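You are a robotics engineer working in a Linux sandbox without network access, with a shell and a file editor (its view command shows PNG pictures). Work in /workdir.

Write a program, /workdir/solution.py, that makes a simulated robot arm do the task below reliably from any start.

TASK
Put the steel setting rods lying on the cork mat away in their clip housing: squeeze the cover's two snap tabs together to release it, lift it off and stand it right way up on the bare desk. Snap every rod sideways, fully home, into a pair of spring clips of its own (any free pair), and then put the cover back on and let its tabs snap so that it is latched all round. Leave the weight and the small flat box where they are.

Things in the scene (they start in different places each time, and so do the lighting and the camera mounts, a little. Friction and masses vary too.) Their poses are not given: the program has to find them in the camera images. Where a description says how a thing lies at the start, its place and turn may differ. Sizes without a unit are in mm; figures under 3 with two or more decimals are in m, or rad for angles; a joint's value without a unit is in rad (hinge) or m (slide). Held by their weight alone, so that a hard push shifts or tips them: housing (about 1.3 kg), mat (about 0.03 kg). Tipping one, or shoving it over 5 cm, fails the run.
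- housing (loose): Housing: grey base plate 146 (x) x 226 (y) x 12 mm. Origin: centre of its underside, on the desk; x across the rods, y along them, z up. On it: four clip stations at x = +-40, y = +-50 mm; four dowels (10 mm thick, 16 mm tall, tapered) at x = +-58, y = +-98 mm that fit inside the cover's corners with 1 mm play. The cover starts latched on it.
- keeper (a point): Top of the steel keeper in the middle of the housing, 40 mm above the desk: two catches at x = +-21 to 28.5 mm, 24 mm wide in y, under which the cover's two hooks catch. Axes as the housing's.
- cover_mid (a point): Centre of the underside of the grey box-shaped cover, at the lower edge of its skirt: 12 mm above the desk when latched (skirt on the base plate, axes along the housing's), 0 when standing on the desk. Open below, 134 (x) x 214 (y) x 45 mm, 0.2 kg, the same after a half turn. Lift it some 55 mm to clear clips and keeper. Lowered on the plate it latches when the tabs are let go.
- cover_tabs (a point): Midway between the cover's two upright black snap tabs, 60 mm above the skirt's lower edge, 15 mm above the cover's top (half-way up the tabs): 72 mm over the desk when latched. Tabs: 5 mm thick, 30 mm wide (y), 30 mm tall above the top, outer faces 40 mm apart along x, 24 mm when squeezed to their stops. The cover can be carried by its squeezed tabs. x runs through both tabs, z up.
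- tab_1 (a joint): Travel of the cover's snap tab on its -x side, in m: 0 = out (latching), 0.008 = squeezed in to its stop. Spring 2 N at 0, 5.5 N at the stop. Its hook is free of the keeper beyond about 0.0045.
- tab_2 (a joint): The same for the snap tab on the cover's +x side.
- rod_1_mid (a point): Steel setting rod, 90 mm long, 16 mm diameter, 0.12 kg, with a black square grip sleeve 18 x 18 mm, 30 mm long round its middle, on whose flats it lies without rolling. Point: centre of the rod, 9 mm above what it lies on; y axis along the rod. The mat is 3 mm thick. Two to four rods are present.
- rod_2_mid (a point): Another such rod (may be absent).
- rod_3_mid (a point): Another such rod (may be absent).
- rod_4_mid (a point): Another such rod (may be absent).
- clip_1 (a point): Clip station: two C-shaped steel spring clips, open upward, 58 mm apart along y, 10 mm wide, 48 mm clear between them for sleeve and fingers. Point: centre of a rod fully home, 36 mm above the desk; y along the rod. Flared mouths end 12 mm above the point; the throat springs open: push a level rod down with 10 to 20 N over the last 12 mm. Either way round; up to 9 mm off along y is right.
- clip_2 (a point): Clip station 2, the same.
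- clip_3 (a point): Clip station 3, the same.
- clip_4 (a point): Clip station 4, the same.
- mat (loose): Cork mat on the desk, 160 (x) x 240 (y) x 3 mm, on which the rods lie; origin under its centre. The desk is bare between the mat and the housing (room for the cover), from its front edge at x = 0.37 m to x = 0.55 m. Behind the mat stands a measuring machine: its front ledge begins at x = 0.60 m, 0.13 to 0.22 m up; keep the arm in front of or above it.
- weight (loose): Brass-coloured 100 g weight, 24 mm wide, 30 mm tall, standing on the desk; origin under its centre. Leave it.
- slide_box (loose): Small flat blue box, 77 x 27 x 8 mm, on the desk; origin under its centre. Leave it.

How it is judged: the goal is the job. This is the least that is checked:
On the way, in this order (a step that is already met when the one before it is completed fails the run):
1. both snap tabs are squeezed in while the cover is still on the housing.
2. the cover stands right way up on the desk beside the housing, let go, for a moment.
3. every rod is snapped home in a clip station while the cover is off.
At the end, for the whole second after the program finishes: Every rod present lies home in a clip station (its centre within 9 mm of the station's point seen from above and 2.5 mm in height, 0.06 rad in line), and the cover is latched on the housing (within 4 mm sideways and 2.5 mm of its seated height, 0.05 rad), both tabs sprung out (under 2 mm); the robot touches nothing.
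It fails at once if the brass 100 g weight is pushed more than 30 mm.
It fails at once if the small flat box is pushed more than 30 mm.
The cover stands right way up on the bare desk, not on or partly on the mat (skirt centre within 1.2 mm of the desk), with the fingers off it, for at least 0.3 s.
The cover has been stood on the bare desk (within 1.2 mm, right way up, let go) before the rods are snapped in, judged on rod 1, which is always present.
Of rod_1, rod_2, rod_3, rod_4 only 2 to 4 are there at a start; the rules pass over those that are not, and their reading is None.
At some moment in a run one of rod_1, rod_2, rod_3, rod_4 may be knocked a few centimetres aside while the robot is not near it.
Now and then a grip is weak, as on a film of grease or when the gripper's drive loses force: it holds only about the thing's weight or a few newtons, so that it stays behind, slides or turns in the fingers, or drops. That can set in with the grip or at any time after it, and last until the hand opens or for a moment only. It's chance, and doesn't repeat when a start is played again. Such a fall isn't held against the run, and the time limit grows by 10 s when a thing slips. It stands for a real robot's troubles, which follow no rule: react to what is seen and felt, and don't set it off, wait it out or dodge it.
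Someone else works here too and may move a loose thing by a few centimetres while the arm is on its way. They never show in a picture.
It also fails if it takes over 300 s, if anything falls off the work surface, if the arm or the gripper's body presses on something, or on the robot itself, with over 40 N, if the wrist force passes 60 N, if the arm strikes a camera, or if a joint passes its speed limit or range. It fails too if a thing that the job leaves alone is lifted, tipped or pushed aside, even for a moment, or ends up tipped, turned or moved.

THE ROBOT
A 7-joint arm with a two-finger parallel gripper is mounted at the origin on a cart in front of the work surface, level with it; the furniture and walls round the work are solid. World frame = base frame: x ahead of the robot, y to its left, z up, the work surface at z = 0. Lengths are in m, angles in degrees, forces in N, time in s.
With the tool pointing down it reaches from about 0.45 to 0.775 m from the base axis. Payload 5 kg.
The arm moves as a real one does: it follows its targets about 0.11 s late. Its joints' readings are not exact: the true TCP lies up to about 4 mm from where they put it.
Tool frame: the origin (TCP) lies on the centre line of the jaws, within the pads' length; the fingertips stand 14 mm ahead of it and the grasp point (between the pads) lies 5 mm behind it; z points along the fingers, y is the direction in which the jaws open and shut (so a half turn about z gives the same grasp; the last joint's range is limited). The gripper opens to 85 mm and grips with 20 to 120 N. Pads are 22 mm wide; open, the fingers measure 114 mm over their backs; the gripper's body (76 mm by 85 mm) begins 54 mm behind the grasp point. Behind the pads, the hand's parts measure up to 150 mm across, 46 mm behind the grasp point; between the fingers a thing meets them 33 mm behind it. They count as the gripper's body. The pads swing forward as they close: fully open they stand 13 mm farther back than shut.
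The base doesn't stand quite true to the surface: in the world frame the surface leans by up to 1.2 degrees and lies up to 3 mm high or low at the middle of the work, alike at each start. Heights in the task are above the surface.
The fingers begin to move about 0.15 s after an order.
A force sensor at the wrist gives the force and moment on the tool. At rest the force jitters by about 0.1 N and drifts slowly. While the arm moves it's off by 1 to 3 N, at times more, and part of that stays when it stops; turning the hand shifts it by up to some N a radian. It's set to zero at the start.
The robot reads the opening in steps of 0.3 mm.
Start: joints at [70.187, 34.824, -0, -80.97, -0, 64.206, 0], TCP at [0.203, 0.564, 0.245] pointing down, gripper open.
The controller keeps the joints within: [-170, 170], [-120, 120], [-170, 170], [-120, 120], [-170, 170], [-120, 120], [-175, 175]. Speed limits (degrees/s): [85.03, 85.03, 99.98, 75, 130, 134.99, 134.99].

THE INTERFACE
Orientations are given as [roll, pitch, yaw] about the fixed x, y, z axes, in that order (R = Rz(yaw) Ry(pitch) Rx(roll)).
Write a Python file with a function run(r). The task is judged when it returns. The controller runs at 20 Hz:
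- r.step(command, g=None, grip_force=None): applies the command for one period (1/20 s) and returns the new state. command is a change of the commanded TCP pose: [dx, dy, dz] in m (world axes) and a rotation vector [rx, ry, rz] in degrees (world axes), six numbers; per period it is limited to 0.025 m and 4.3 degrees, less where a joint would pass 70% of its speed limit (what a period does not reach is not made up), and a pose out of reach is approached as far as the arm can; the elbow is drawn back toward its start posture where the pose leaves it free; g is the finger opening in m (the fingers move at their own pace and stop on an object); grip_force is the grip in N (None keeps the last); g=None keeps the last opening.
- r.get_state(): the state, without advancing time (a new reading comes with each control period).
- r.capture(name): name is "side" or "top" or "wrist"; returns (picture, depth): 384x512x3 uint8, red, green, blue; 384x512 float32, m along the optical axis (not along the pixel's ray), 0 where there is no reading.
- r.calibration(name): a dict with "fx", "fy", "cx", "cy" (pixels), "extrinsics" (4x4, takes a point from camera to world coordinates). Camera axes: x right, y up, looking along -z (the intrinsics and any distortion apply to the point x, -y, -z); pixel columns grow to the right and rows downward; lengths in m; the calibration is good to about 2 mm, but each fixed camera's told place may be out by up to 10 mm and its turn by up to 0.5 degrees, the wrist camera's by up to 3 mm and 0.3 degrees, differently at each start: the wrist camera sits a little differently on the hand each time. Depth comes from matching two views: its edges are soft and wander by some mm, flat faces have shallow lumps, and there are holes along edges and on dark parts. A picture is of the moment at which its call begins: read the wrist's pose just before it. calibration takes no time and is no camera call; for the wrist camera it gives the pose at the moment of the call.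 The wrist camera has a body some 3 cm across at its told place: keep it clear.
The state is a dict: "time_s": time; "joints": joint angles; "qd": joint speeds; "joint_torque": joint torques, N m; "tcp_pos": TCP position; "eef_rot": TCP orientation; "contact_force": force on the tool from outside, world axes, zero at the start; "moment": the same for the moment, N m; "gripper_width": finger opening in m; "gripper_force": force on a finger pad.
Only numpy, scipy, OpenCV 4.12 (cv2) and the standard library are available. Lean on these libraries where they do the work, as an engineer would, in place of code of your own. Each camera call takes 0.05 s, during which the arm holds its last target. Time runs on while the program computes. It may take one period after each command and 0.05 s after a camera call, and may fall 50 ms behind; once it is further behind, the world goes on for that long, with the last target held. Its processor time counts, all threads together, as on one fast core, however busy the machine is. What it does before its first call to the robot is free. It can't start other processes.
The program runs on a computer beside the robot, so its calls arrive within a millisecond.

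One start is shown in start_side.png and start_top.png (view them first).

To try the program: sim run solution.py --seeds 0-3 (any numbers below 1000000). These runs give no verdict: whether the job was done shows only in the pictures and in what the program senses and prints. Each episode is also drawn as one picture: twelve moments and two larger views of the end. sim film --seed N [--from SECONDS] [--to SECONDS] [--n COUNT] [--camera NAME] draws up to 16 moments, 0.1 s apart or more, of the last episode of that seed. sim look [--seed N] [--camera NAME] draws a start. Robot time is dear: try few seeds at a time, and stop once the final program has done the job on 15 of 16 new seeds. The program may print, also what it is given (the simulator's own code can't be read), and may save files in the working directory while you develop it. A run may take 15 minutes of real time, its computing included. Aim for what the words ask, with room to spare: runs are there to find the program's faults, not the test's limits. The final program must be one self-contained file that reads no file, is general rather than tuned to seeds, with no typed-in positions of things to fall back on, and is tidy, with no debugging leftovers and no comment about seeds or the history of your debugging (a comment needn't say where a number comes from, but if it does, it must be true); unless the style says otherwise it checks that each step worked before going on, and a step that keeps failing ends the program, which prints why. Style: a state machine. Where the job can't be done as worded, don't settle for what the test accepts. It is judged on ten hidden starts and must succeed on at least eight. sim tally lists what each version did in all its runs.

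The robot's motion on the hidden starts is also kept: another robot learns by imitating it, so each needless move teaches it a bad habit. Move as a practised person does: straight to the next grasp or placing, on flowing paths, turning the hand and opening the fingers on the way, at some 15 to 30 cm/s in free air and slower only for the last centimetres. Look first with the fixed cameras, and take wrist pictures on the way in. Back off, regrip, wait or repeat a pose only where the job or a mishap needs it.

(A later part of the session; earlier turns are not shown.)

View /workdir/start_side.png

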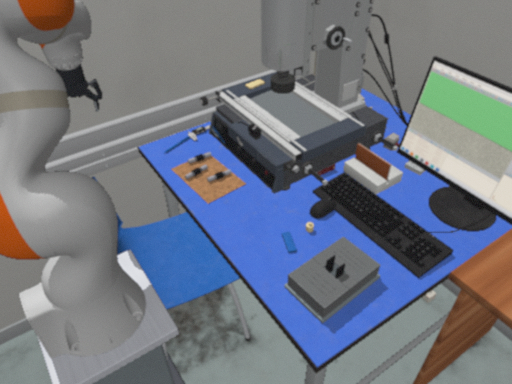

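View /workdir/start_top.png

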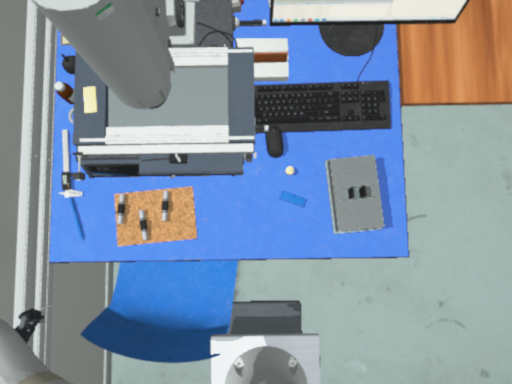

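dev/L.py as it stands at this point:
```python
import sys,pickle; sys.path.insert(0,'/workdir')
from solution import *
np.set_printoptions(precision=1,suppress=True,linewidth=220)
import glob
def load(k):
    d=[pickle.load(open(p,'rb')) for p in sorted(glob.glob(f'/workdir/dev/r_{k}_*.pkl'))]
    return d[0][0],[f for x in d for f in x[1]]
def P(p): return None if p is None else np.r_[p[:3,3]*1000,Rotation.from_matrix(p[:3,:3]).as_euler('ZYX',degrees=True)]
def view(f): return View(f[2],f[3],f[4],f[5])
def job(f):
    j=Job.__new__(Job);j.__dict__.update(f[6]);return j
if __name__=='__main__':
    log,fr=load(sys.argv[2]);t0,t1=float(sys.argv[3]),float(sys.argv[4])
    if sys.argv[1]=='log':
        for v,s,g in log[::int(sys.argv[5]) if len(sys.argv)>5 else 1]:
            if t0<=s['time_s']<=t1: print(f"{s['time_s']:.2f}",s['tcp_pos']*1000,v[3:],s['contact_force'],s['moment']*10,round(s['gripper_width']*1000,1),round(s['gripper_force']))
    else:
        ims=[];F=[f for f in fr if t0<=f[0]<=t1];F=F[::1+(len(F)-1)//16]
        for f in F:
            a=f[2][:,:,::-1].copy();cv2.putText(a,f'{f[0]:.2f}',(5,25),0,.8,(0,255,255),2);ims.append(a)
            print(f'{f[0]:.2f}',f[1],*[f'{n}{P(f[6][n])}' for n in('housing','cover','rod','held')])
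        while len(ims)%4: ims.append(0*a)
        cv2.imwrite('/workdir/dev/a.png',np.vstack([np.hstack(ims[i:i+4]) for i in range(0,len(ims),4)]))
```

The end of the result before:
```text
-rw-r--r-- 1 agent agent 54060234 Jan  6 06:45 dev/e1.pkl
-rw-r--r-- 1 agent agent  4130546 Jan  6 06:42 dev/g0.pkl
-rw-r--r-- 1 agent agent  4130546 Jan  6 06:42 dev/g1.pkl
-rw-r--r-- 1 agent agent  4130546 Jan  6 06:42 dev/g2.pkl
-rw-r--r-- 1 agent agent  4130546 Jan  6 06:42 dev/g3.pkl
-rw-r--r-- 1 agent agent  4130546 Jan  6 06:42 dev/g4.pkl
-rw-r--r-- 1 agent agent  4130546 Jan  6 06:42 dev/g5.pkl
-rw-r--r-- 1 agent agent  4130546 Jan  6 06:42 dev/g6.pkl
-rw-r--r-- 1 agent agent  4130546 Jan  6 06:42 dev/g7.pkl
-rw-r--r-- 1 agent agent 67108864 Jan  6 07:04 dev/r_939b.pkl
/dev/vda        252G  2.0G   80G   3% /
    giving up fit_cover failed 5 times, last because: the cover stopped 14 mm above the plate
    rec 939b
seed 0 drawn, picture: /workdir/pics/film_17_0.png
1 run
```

```bash
cd /workdir; rm dev/r_939b.pkl; python3 dev/L.py pic 939b 9 22; python3 dev/L.py log 939b 5 19 2
```

View /workdir/dev/a.png

```text
9.35 wrist housing[ 552.3 -306.8    3.1  -16.3    0.    -0.5] cover[460.2 -47.3   0.6 -89.9  -0.4  -0.2] rodNone held[  -0.3   -0.1   63.7    0.    -0.  -179.9]
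10.25 wrist housing[ 552.3 -306.8    3.1  -16.3    0.    -0.5] cover[460.2 -47.3   0.6 -89.9  -0.4  -0.2] rod[464.5 196.6  10.5 -15.    0.   -0.5] held[  -0.3   -0.1   63.7    0.    -0.  -179.9]
11.05 wrist housing[ 552.3 -306.8    3.1  -16.3    0.    -0.5] cover[460.2 -47.3   0.6 -89.9  -0.4  -0.2] rod[520.6 253.4   9.3  -7.9   0.1  -0.4] held[  -0.3   -0.1   63.7    0.    -0.  -179.9]
14.45 wrist housing[ 552.3 -306.8    3.1  -16.3    0.    -0.5] cover[460.2 -47.3   0.6 -89.9  -0.4  -0.2] rod[ 564.7 -127.4  105.4  -13.9    0.1   -0.5] held[ -1.1   0.   10.3   0.1 -10.  180. ]
15.60 wrist housing[ 552.1 -308.1    2.9  -16.6    0.    -0.5] cover[460.2 -47.3   0.6 -89.9  -0.4  -0.2] rod[ 611.9 -283.8   95.2  -16.5    0.    -0.5] held[ -1.    0.    9.8   0.1  -9.8 180. ]
16.50 wrist housing[ 552.1 -308.1    2.9  -16.6    0.    -0.5] cover[460.2 -47.3   0.6 -89.9  -0.4  -0.2] rod[ 611.8 -283.7   98.6  -16.5   -0.    -0.5] held[ -1.    0.    9.8   0.1  -9.9 180. ]
18.45 wrist housing[ 552.1 -307.8    3.1  -16.4    0.    -0.5] cover[460.2 -47.3   0.6 -89.9  -0.4  -0.2] rod[ 613.3 -283.    45.4  -17.3    0.2   -0.5] held[ -1.    0.    9.9   0.1  -9.9 180. ]
19.80 wrist housing[ 552.1 -307.8    3.1  -16.4    0.    -0.5] cover[460.2 -47.3   0.6 -89.9  -0.4  -0.2] rod[ 612.9 -283.1   45.6  -16.     0.    -0.5] held[ -0.2   0.    8.4   0.1   0.  180. ]
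20.80 wrist housing[ 552.1 -307.8    3.1  -16.4    0.    -0.5] cover[460.2 -47.3   0.6 -89.9  -0.4  -0.2] rod[ 611.8 -283.2   95.2  -16.3    0.    -0.5] held[ -0.2  -0.    8.4   0.1  -0.1 180. ]
21.70 wrist housing[ 552.1 -307.8    3.1  -16.4    0.    -0.5] cover[460.2 -47.3   0.6 -89.9  -0.4  -0.2] rod[ 611.8 -283.1   98.7  -16.3    0.1   -0.5] held[ -0.2   0.    8.5   0.1  -0.3 180. ]
5.05 [ 552.4 -306.3   77.2] [-16.3   0.   -0.5] [ 2.  -2.8 -0.3] [-0.9 -0.7 -0.3] 54.2 0
5.15 [ 552.5 -306.3   77.5] [-16.3   0.   -0.5] [ 1.4 -3.6  2.7] [-1.6 -0.2 -0.6] 39.3 2
5.25 [ 552.6 -306.4   78.2] [-16.3   0.   -0.5] [-0.1 -2.5 10.6] [-0.5  3.8 -1. ] 24.4 5
5.35 [ 552.7 -306.5   78.8] [-16.3   0.   -0.5] [ 0.6 -2.6 10.3] [-1.5  2.8 -1.2] 20.7 29
5.45 [ 552.6 -306.5   78.8] [-16.3   0.   -0.5] [ 1.5 -3.3  6.5] [-2.8  0.5 -1.3] 20.4 29
5.60 [ 552.6 -306.4   79. ] [-16.3   0.   -0.5] [ 1.8 -2.9 -1.8] [-1.6 -0.5 -0.3] 20.4 29
5.70 [ 552.3 -306.2   80.6] [-16.3   0.   -0.5] [ 2.  -3.  -2.7] [-1.  -0.6 -0.3] 20.4 29
5.80 [ 552.3 -306.1   85.8] [-16.3   0.   -0.5] [ 2.4 -3.  -3.2] [-1.  -0.7 -0.3] 20.4 29
5.90 [ 552.4 -306.    96.2] [-16.3   0.   -0.5] [ 2.1 -3.9 -2.5] [-0.9 -0.7 -0.3] 20.4 29
6.00 [ 552.5 -306.   111.1] [-16.3   0.   -0.5] [ 2.9 -2.3 -1.8] [-1.  -0.8 -0.3] 20.4 29
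6.10 [ 552.4 -305.4  127.7] [-17.5   0.   -0.5] [ 2.7 -3.7 -0.5] [-1.8 -0.9 -0.3] 20.4 29
6.25 [ 549.4 -296.3  144.6] [-22.3  -0.   -0.4] [ 2.5 -5.1 -0.6] [-2.1 -1.4 -0.2] 20.4 29
6.35 [ 544.9 -284.   147.8] [-27.5  -0.   -0.4] [ 1.9 -4.8  0.1] [-1.9 -1.  -0.3] 20.4 29
6.45 [ 538.5 -265.6  146.7] [-33.1  -0.1  -0.4] [ 2.  -3.3 -2. ] [-1.3 -0.7 -0.3] 20.4 29
6.55 [ 531.6 -246.   144.1] [-38.7  -0.1  -0.4] [ 0.5 -4.9 -2.4] [-1.2 -0.6 -0.4] 20.4 29
6.65 [ 524.5 -226.3  141.3] [-44.3  -0.2  -0.4] [ 2.7 -4.2 -2.2] [-1.3 -0.6 -0.4] 20.4 29
6.75 [ 517.5 -206.5  138.5] [-49.9  -0.2  -0.3] [ 1.7 -4.6 -1.8] [-1.3 -0.6 -0.4] 20.4 29
6.85 [ 510.5 -186.7  135.8] [-56.9  -0.2  -0.3] [ 3.2 -6.5 -0.4] [-2.7 -0.9 -0.3] 20.4 29
7.00 [ 500.5 -158.8  131.9] [-63.9  -0.3  -0.3] [ 1.9 -6.5 -1. ] [-3.  -0.9 -0.4] 20.4 29
7.10 [ 493.2 -138.2  129. ] [-69.5  -0.3  -0.3] [ 1.3 -4.1 -1. ] [-1.4 -0.3 -0.5] 20.4 29
7.20 [ 486.1 -118.3  126.2] [-75.1  -0.3  -0.2] [ 0.2 -4.9 -1.5] [-1.6 -0.3 -0.5] 20.4 29
7.30 [479.2 -98.6 123.5] [-80.7  -0.4  -0.2] [ 0.4 -4.9 -2.3] [-1.7 -0.2 -0.5] 20.4 29
7.40 [472.3 -79.4 120.3] [-85.4  -0.4  -0.2] [-0.3 -3.5  0.1] [-1.   0.1 -0.5] 20.4 29
7.50 [466.6 -63.4 114.5] [-88.4  -0.4  -0.1] [-0.6 -3.4 -0.7] [-0.7  0.2 -0.6] 20.4 29
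7.65 [461.4 -49.5 100.2] [-90.   -0.4  -0.1] [-1.4 -3.8 -0.8] [-0.5  0.5 -0.5] 20.4 29
7.80 [460.4 -47.   88.2] [-90.   -0.4  -0.1] [ 0.1 -4.5 -2.1] [-1.6  0.  -0.4] 20.4 29
7.90 [460.3 -47.   82.7] [-90.   -0.4  -0.2] [-0.1 -4.6 -1.7] [-1.7  0.  -0.5] 20.4 29
8.00 [460.4 -47.   78.2] [-90.   -0.4  -0.2] [-0.5 -5.2 -1.7] [-1.7  0.  -0.4] 20.4 29
8.10 [460.4 -47.   73.1] [-90.   -0.5  -0.2] [ 0.  -4.9 -1.7] [-1.6 -0.1 -0.5] 20.4 29
8.20 [460.3 -47.   68.5] [-90.   -0.5  -0.2] [-0.4 -4.9 -2.3] [-1.7 -0.1 -0.5] 20.4 29
8.30 [460.3 -47.1  65.9] [-90.   -0.5  -0.2] [ 0.1 -5.2 -2.2] [-1.7 -0.  -0.5] 20.4 29
8.40 [460.3 -47.1  64.8] [-90.   -0.5  -0.2] [-0.3 -5.1 -1.1] [-1.9 -0.1 -0.5] 20.4 29
8.50 [460.4 -47.1  64.3] [-89.9  -0.5  -0.2] [-4.5 -4.3 21.6] [-1.4  9.6 -0.6] 20.4 33
8.60 [460.5 -47.4  64.5] [-89.9  -0.5  -0.2] [-0.4 -4.6  1.1] [-0.9 -0.1 -0.6] 20.4 30
8.70 [460.6 -47.6  64.5] [-89.9  -0.5  -0.2] [-0.1 -5.2 -1.7] [-1.6  0.1 -0.6] 26.1 5
8.80 [460.5 -47.6  64.5] [-89.9  -0.5  -0.2] [-0.3 -5.1  0. ] [-1.7  0.1 -0.5] 41.0 0
8.90 [460.5 -47.7  64.5] [-89.9  -0.5  -0.2] [-0.2 -5.1 -0.4] [-1.6  0.  -0.5] 56.0 0
9.00 [460.5 -47.5  66.7] [-89.9  -0.5  -0.2] [-0.2 -5.5 -0.8] [-1.7  0.  -0.4] 60.0 0
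9.10 [460.5 -47.5  73.6] [-89.9  -0.5  -0.2] [-0.6 -5.3 -1.2] [-1.7  0.  -0.5] 60.0 0
9.20 [460.5 -47.4  85.9] [-89.9  -0.5  -0.2] [ 0.1 -5.8 -1.4] [-1.7  0.  -0.5] 60.0 0
9.30 [460.7 -47.3 101.6] [-89.9  -0.5  -0.2] [-0.2 -5.4 -0.6] [-1.7 -0.1 -0.4] 60.0 0
9.50 [460.9 -47.1 121.4] [-89.6  -0.5  -0.2] [-0.2 -5.4  1.5] [-1.9 -0.1 -0.4] 60.0 0
9.60 [460.9 -45.5 122.6] [-87.8  -0.5  -0.2] [ 0.6 -6.5  1.4] [-2.3  0.  -0.4] 60.0 0
9.70 [461.  -39.4 120.5] [-84.4  -0.4  -0.2] [ 0.2 -6.1 -0.1] [-2.4 -0.  -0.5] 60.0 0
9.80 [461.1 -28.3 117.8] [-79.4  -0.4  -0.3] [ 0.  -6.1  0.3] [-2.3 -0.1 -0.5] 60.0 0
9.90 [461.3 -12.3 115.6] [-73.8  -0.4  -0.3] [-0.6 -4.7 -1.1] [-1.9 -0.2 -0.5] 60.0 0
10.00 [461.7   5.7 115. ] [-68.2  -0.3  -0.3] [ 0.6 -3.7 -0.7] [-1.7 -0.2 -0.5] 60.0 0
10.10 [462.   23.9 114.8] [-62.6  -0.3  -0.3] [ 1.6 -4.8 -0.2] [-1.6 -0.3 -0.4] 60.0 0
10.20 [462.3  42.2 114.7] [-55.6  -0.2  -0.3] [ 0.6 -5.3 -0.5] [-2.4 -0.3 -0.5] 60.0 0
10.35 [462.8  68.4 114.5] [-48.6  -0.2  -0.4] [ 1.3 -7.  -0.9] [-2.3 -0.4 -0.4] 40.5 0
10.45 [463.1  87.5 114.4] [-43.   -0.2  -0.4] [ 1.1 -3.2 -0.6] [-1.3 -0.5 -0.5] 39.9 0
10.55 [463.4 105.9 114.3] [-37.4  -0.1  -0.4] [ 2.3 -4.4  0.6] [-1.3 -0.6 -0.4] 39.9 0
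10.70 [463.9 133.5 112.9] [-29.2  -0.2  -0.4] [ 2.5 -5.3  2.2] [-1.6 -0.4 -0.4] 39.9 0
10.80 [465.9 151.2 109. ] [-24.1  -1.1  -0.4] [ 0.2 -5.2  1. ] [-1.1 -0.3 -0.4] 39.9 0
10.90 [471.4 171.1 102.8] [-19.5  -2.8  -0.4] [ 2.4 -4.3  0.3] [-1.1 -0.2 -0.3] 39.9 0
11.00 [481.  191.7  94.8] [-14.4  -5.7  -0.4] [ 1.  -5.5  0.3] [-1.9  0.7 -0.5] 39.9 0
11.15 [499.4 221.7  83.6] [-10.4  -8.3  -0.4] [ 1.2 -3.2  0.5] [-1.   0.3 -0.4] 39.9 0
11.25 [510.5 239.   74.7] [-8.6 -9.5 -0.5] [ 2.6 -0.4  0.8] [ 0.4  0.5 -0.2] 39.9 0
11.40 [518.9 252.2  60.8] [-7.9 -9.9 -0.5] [ 2.3 -1.7  0.6] [ 0.   0.9 -0.3] 39.9 0
11.50 [520.3 254.   52.6] [-7.9 -9.9 -0.5] [ 2.2 -2.4 -0.9] [-0.3  1.1 -0.4] 39.9 0
11.60 [520.7 254.5  43.9] [-7.9 -9.9 -0.5] [ 1.8 -2.4  0.4] [-0.5  1.1 -0.4] 39.9 0
11.70 [520.7 254.8  35.4] [-7.9 -9.9 -0.5] [ 1.8 -3.   0.8] [-0.4  1.1 -0.4] 39.9 0
11.80 [520.6 255.   27.2] [-7.9 -9.9 -0.5] [ 1.9 -2.5  0. ] [-0.4  1.2 -0.4] 39.9 0
11.90 [520.5 255.2  21.7] [-7.9 -9.9 -0.5] [ 2.4 -2.7 -0.5] [-0.4  1.2 -0.4] 39.9 0
12.00 [520.5 255.3  19.6] [-7.9 -9.9 -0.5] [ 2.2 -2.6 -0. ] [-0.4  1.1 -0.5] 39.9 0
12.10 [520.5 255.3  19.4] [-7.9 -9.9 -0.5] [ 2.2 -2.5  0.1] [-0.5  1.1 -0.4] 34.2 0
12.20 [520.6 255.3  19.5] [-7.9 -9.9 -0.5] [ 2.2 -2.5  0.4] [-0.4  1.1 -0.5] 19.2 0
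12.30 [520.6 255.4  19.8] [-7.9 -9.9 -0.5] [ 1.8 -2.   2.2] [ 0.1  1.1 -0.3] 16.4 59
12.40 [520.6 255.4  19.8] [-7.9 -9.9 -0.5] [ 2.2 -2.2 -0.9] [-0.2  1.2 -0.4] 16.4 59
12.50 [520.5 255.2  21.8] [-7.9 -9.9 -0.5] [ 2. -2. -2.] [-0.3  1.7 -0.5] 16.4 59
12.60 [520.4 255.2  28.8] [-7.9 -9.9 -0.5] [ 2.3 -1.7 -1.7] [-0.3  1.7 -0.4] 16.4 59
12.70 [520.5 254.3  41.2] [-8.  -9.9 -0.5] [ 1.4 -2.5 -2.2] [ 0.2  1.9 -0.3] 16.4 59
12.80 [521.5 249.5  58.5] [-8.2 -9.9 -0.5] [ 1.2 -0.9 -1.1] [ 0.4  1.8 -0.3] 16.4 59
12.90 [523.3 239.5  77.5] [-8.4 -9.9 -0.5] [ 1.7 -0.9 -0.8] [ 0.5  1.7 -0.3] 16.4 59
13.00 [525.6 223.1  94.1] [-8.7 -9.9 -0.5] [ 2.3 -2.3  0.6] [ 0.4  1.4 -0.3] 16.4 59
13.10 [527.5 201.6 105.7] [-9.1 -9.9 -0.5] [ 2.6 -0.9  0.2] [-0.   1.4 -0.3] 16.4 59
13.20 [528.6 177.3 111.9] [-9.5 -9.9 -0.5] [ 2.  -1.8  1. ] [-0.1  1.3 -0.4] 16.4 59
13.30 [529.  150.8 113.5] [-9.9 -9.9 -0.5] [ 3.2 -2.4 -1.3] [-0.3  1.5 -0.4] 16.4 59
13.40 [529.2 123.9 113.9] [-10.3  -9.9  -0.5] [ 2.7 -2.5 -0.9] [-0.3  1.7 -0.4] 16.4 59
13.50 [529.4  97.  114.1] [-10.8  -9.9  -0.5] [ 1.5 -2.  -1.1] [-0.3  1.6 -0.4] 16.4 59
13.60 [529.7  70.  114.3] [-11.2  -9.9  -0.5] [ 1.9 -2.1 -2. ] [-0.3  1.6 -0.4] 16.4 59
13.70 [529.9  43.  114.5] [-11.6  -9.9  -0.5] [ 1.9 -2.7 -0.9] [-0.3  1.6 -0.4] 16.4 59
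13.80 [530.6  16.  114.7] [-12.   -9.9  -0.5] [ 0.8 -4.1  0.2] [-0.3  1.8 -0.5] 16.4 59
13.90 [532.7 -10.6 114.8] [-12.4  -9.9  -0.5] [ 0.8 -3.6 -0.5] [-0.3  1.9 -0.4] 16.4 59
14.00 [537.3 -36.9 115. ] [-12.8 -10.   -0.5] [ 0.9 -2.1  0.6] [-0.3  1.8 -0.4] 16.4 59
14.10 [544.  -62.8 115.2] [-13.2 -10.   -0.5] [ 1.3 -2.   0.6] [-0.3  1.7 -0.5] 16.4 59
14.20 [551.9 -88.6 115.4] [-13.6 -10.   -0.5] [ 1.9 -2.3 -0.4] [-0.3  1.6 -0.5] 16.4 59
14.30 [ 560.  -114.3  115.6] [-14.  -10.   -0.5] [ 2.1 -2.  -0.4] [-0.3  1.6 -0.4] 16.4 59
14.40 [ 568.1 -140.3  115.7] [-14.5 -10.   -0.5] [ 1.6 -1.6 -1. ] [ 1.1  2.  -0.2] 16.4 59
14.55 [ 579.7 -177.2  116. ] [-15.  -10.   -0.5] [ 2.2 -0.  -1.2] [ 1.4  2.  -0.1] 16.4 59
14.65 [ 588.2 -204.3  116.2] [-15.4 -10.   -0.5] [ 1.6 -3.6 -0.3] [-0.5  1.5 -0.5] 16.4 59
14.75 [ 596.2 -230.3  116.1] [-15.9  -9.9  -0.5] [ 2.2 -3.6  0.2] [-0.6  1.3 -0.6] 16.4 59
14.85 [ 603.  -253.6  113.6] [-16.2  -9.9  -0.5] [ 1.8 -4.1 -0.5] [-1.2  1.2 -0.6] 16.4 59
14.95 [ 607.8 -270.5  107.4] [-16.4  -9.9  -0.5] [ 2.2 -4.9 -0.3] [-1.3  1.1 -0.6] 16.4 59
15.10 [ 610.6 -282.2   94. ] [-16.4  -9.9  -0.5] [ 1.8 -3.3 -1.2] [-0.8  1.8 -0.6] 16.4 59
15.20 [ 610.9 -283.3   89.6] [-16.4  -9.9  -0.5] [ 2.  -3.1 -2.8] [-0.3  1.7 -0.5] 16.4 59
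15.30 [ 611.  -283.4   92.1] [-16.4  -9.9  -0.5] [ 1.8 -2.9 -1.8] [-0.2  1.6 -0.5] 16.4 59
15.40 [ 611.1 -283.4   98.5] [-16.4  -9.8  -0.5] [ 2.1 -3.  -0.5] [-0.2  1.5 -0.4] 16.4 59
15.50 [ 611.3 -283.5  105.1] [-16.4  -9.8  -0.5] [ 2.2 -3.1  0.5] [-0.3  1.4 -0.5] 16.4 59
15.65 [ 611.3 -283.4  108.4] [-16.4  -9.9  -0.5] [ 2.4 -3.1 -0.7] [-0.2  1.4 -0.5] 16.4 59
15.75 [ 611.2 -283.4  108.4] [-16.4  -9.9  -0.5] [ 2.3 -2.9 -0.9] [-0.2  1.5 -0.5] 16.4 59
15.85 [ 611.2 -283.4  108.5] [-16.4 -10.   -0.5] [ 2.2 -2.8 -0.8] [-0.3  1.5 -0.4] 16.4 59
15.95 [ 611.1 -283.4  108.5] [-16.4 -10.1  -0.5] [ 2.2 -2.7 -0.9] [-0.2  1.5 -0.5] 16.4 59
16.10 [ 611.2 -283.4  108.6] [-16.4 -10.1  -0.5] [ 2.3 -2.7 -0.7] [-0.1  1.6 -0.4] 16.4 59
16.20 [ 611.2 -283.5  108.6] [-16.4 -10.   -0.5] [ 2.2 -2.9 -0.9] [-0.3  1.5 -0.5] 16.4 59
16.30 [ 611.2 -283.4  108.5] [-16.4 -10.   -0.5] [ 2.2 -2.9 -0.9] [-0.2  1.6 -0.5] 16.4 59
16.40 [ 611.1 -283.4  108.4] [-16.4  -9.9  -0.5] [ 2.  -2.9 -0.8] [-0.3  1.5 -0.5] 16.4 59
16.55 [ 611.2 -283.4  108.4] [-16.4  -9.9  -0.5] [ 2.1 -2.7 -0.8] [-0.2  1.5 -0.5] 16.4 59
16.65 [ 611.2 -283.4  108.5] [-16.4  -9.9  -0.5] [ 2.1 -2.8 -0.8] [-0.2  1.5 -0.4] 16.4 59
16.75 [ 611.2 -283.4  108.4] [-16.4  -9.9  -0.5] [ 2.1 -2.7 -0.8] [-0.3  1.5 -0.5] 16.4 59
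16.85 [ 611.2 -283.4  108.5] [-16.4  -9.9  -0.5] [ 2.1 -2.7 -0.8] [-0.2  1.5 -0.4] 16.4 59
16.95 [ 611.3 -283.5  108.5] [-16.3  -9.9  -0.5] [ 2.2 -2.9 -0.8] [-0.2  1.5 -0.5] 16.4 59
17.05 [ 611.4 -283.7  108.5] [-16.3  -9.9  -0.5] [ 2.2 -3.   0.5] [-0.4  1.  -0.5] 22.4 0
17.15 [ 611.4 -283.8  108.6] [-16.3  -9.9  -0.5] [ 2.  -2.8  0.1] [-0.3  1.2 -0.5] 37.0 0
17.25 [ 611.3 -283.7  110.6] [-16.3  -9.9  -0.5] [ 1.9 -2.9 -0.6] [-0.4  1.2 -0.4] 39.9 0
17.35 [ 611.3 -283.7  117.6] [-16.3  -9.8  -0.5] [ 1.9 -3.  -1.5] [-0.3  1.2 -0.5] 39.9 0
17.45 [ 611.3 -283.7  130.4] [-16.3  -9.3  -0.5] [ 1.5 -2.8 -2.1] [-0.3  1.3 -0.4] 39.9 0
17.55 [ 611.4 -283.7  149.6] [-16.3  -7.9  -0.5] [ 1.6 -1.7 -1.2] [-0.4  1.2 -0.5] 39.9 0
17.65 [ 611.7 -283.6  170.5] [-16.3  -5.2  -0.5] [ 1.7 -1.6  0.7] [-0.5  0.9 -0.4] 39.9 0
17.75 [ 612.2 -283.4  187.4] [-16.3  -2.7  -0.5] [ 1.9 -3.   1.5] [-0.6  0.2 -0.3] 39.9 0
17.85 [ 612.5 -283.   197.8] [-16.3  -0.7  -0.5] [ 2.8 -2.4  1.6] [-0.8 -0.4 -0.4] 39.9 0
17.95 [ 612.7 -282.7  201.3] [-16.3   0.   -0.5] [ 2.7 -2.3  1. ] [-1.  -0.8 -0.3] 39.9 0
18.10 [ 612.6 -282.5  201.6] [-16.4   0.   -0.5] [ 2.2 -2.9  0.5] [-1.  -0.7 -0.3] 39.9 0
18.20 [ 612.8 -282.6  199.3] [-16.6   0.1  -0.5] [ 1.8 -3.4  1.1] [-1.  -0.7 -0.3] 39.9 0
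18.30 [ 613.1 -282.8  190.2] [-16.8   0.1  -0.5] [ 2.7 -2.9  2. ] [-1.  -0.8 -0.4] 39.9 0
18.40 [ 613.5 -282.8  173.2] [-17.1   0.2  -0.5] [ 1.9 -2.2  4.3] [-0.9 -0.5 -0.3] 39.9 0
18.55 [ 613.8 -283.   139.2] [-17.2   0.2  -0.5] [ 1.6 -3.   2.7] [-1.1 -1.  -0.3] 39.9 0
18.65 [ 613.7 -283.   116. ] [-17.2   0.1  -0.5] [ 1.6 -2.4 -1.4] [-0.9 -0.7 -0.3] 39.9 0
18.80 [ 613.6 -282.9   93.7] [-17.1   0.   -0.5] [ 2.2 -2.1  0.8] [-1.  -0.9 -0.3] 39.9 0
18.90 [ 613.6 -283.    83.3] [-16.8   0.   -0.5] [ 2.2 -2.7 -0.2] [-1.  -0.7 -0.3] 39.9 0
19.00 [ 613.5 -282.9   74. ] [-16.5   0.   -0.5] [ 1.8 -3.6 -0.3] [-1.  -0.7 -0.3] 39.9 0
rm: cannot remove 'dev/r_939b.pkl': No such file or directory
```

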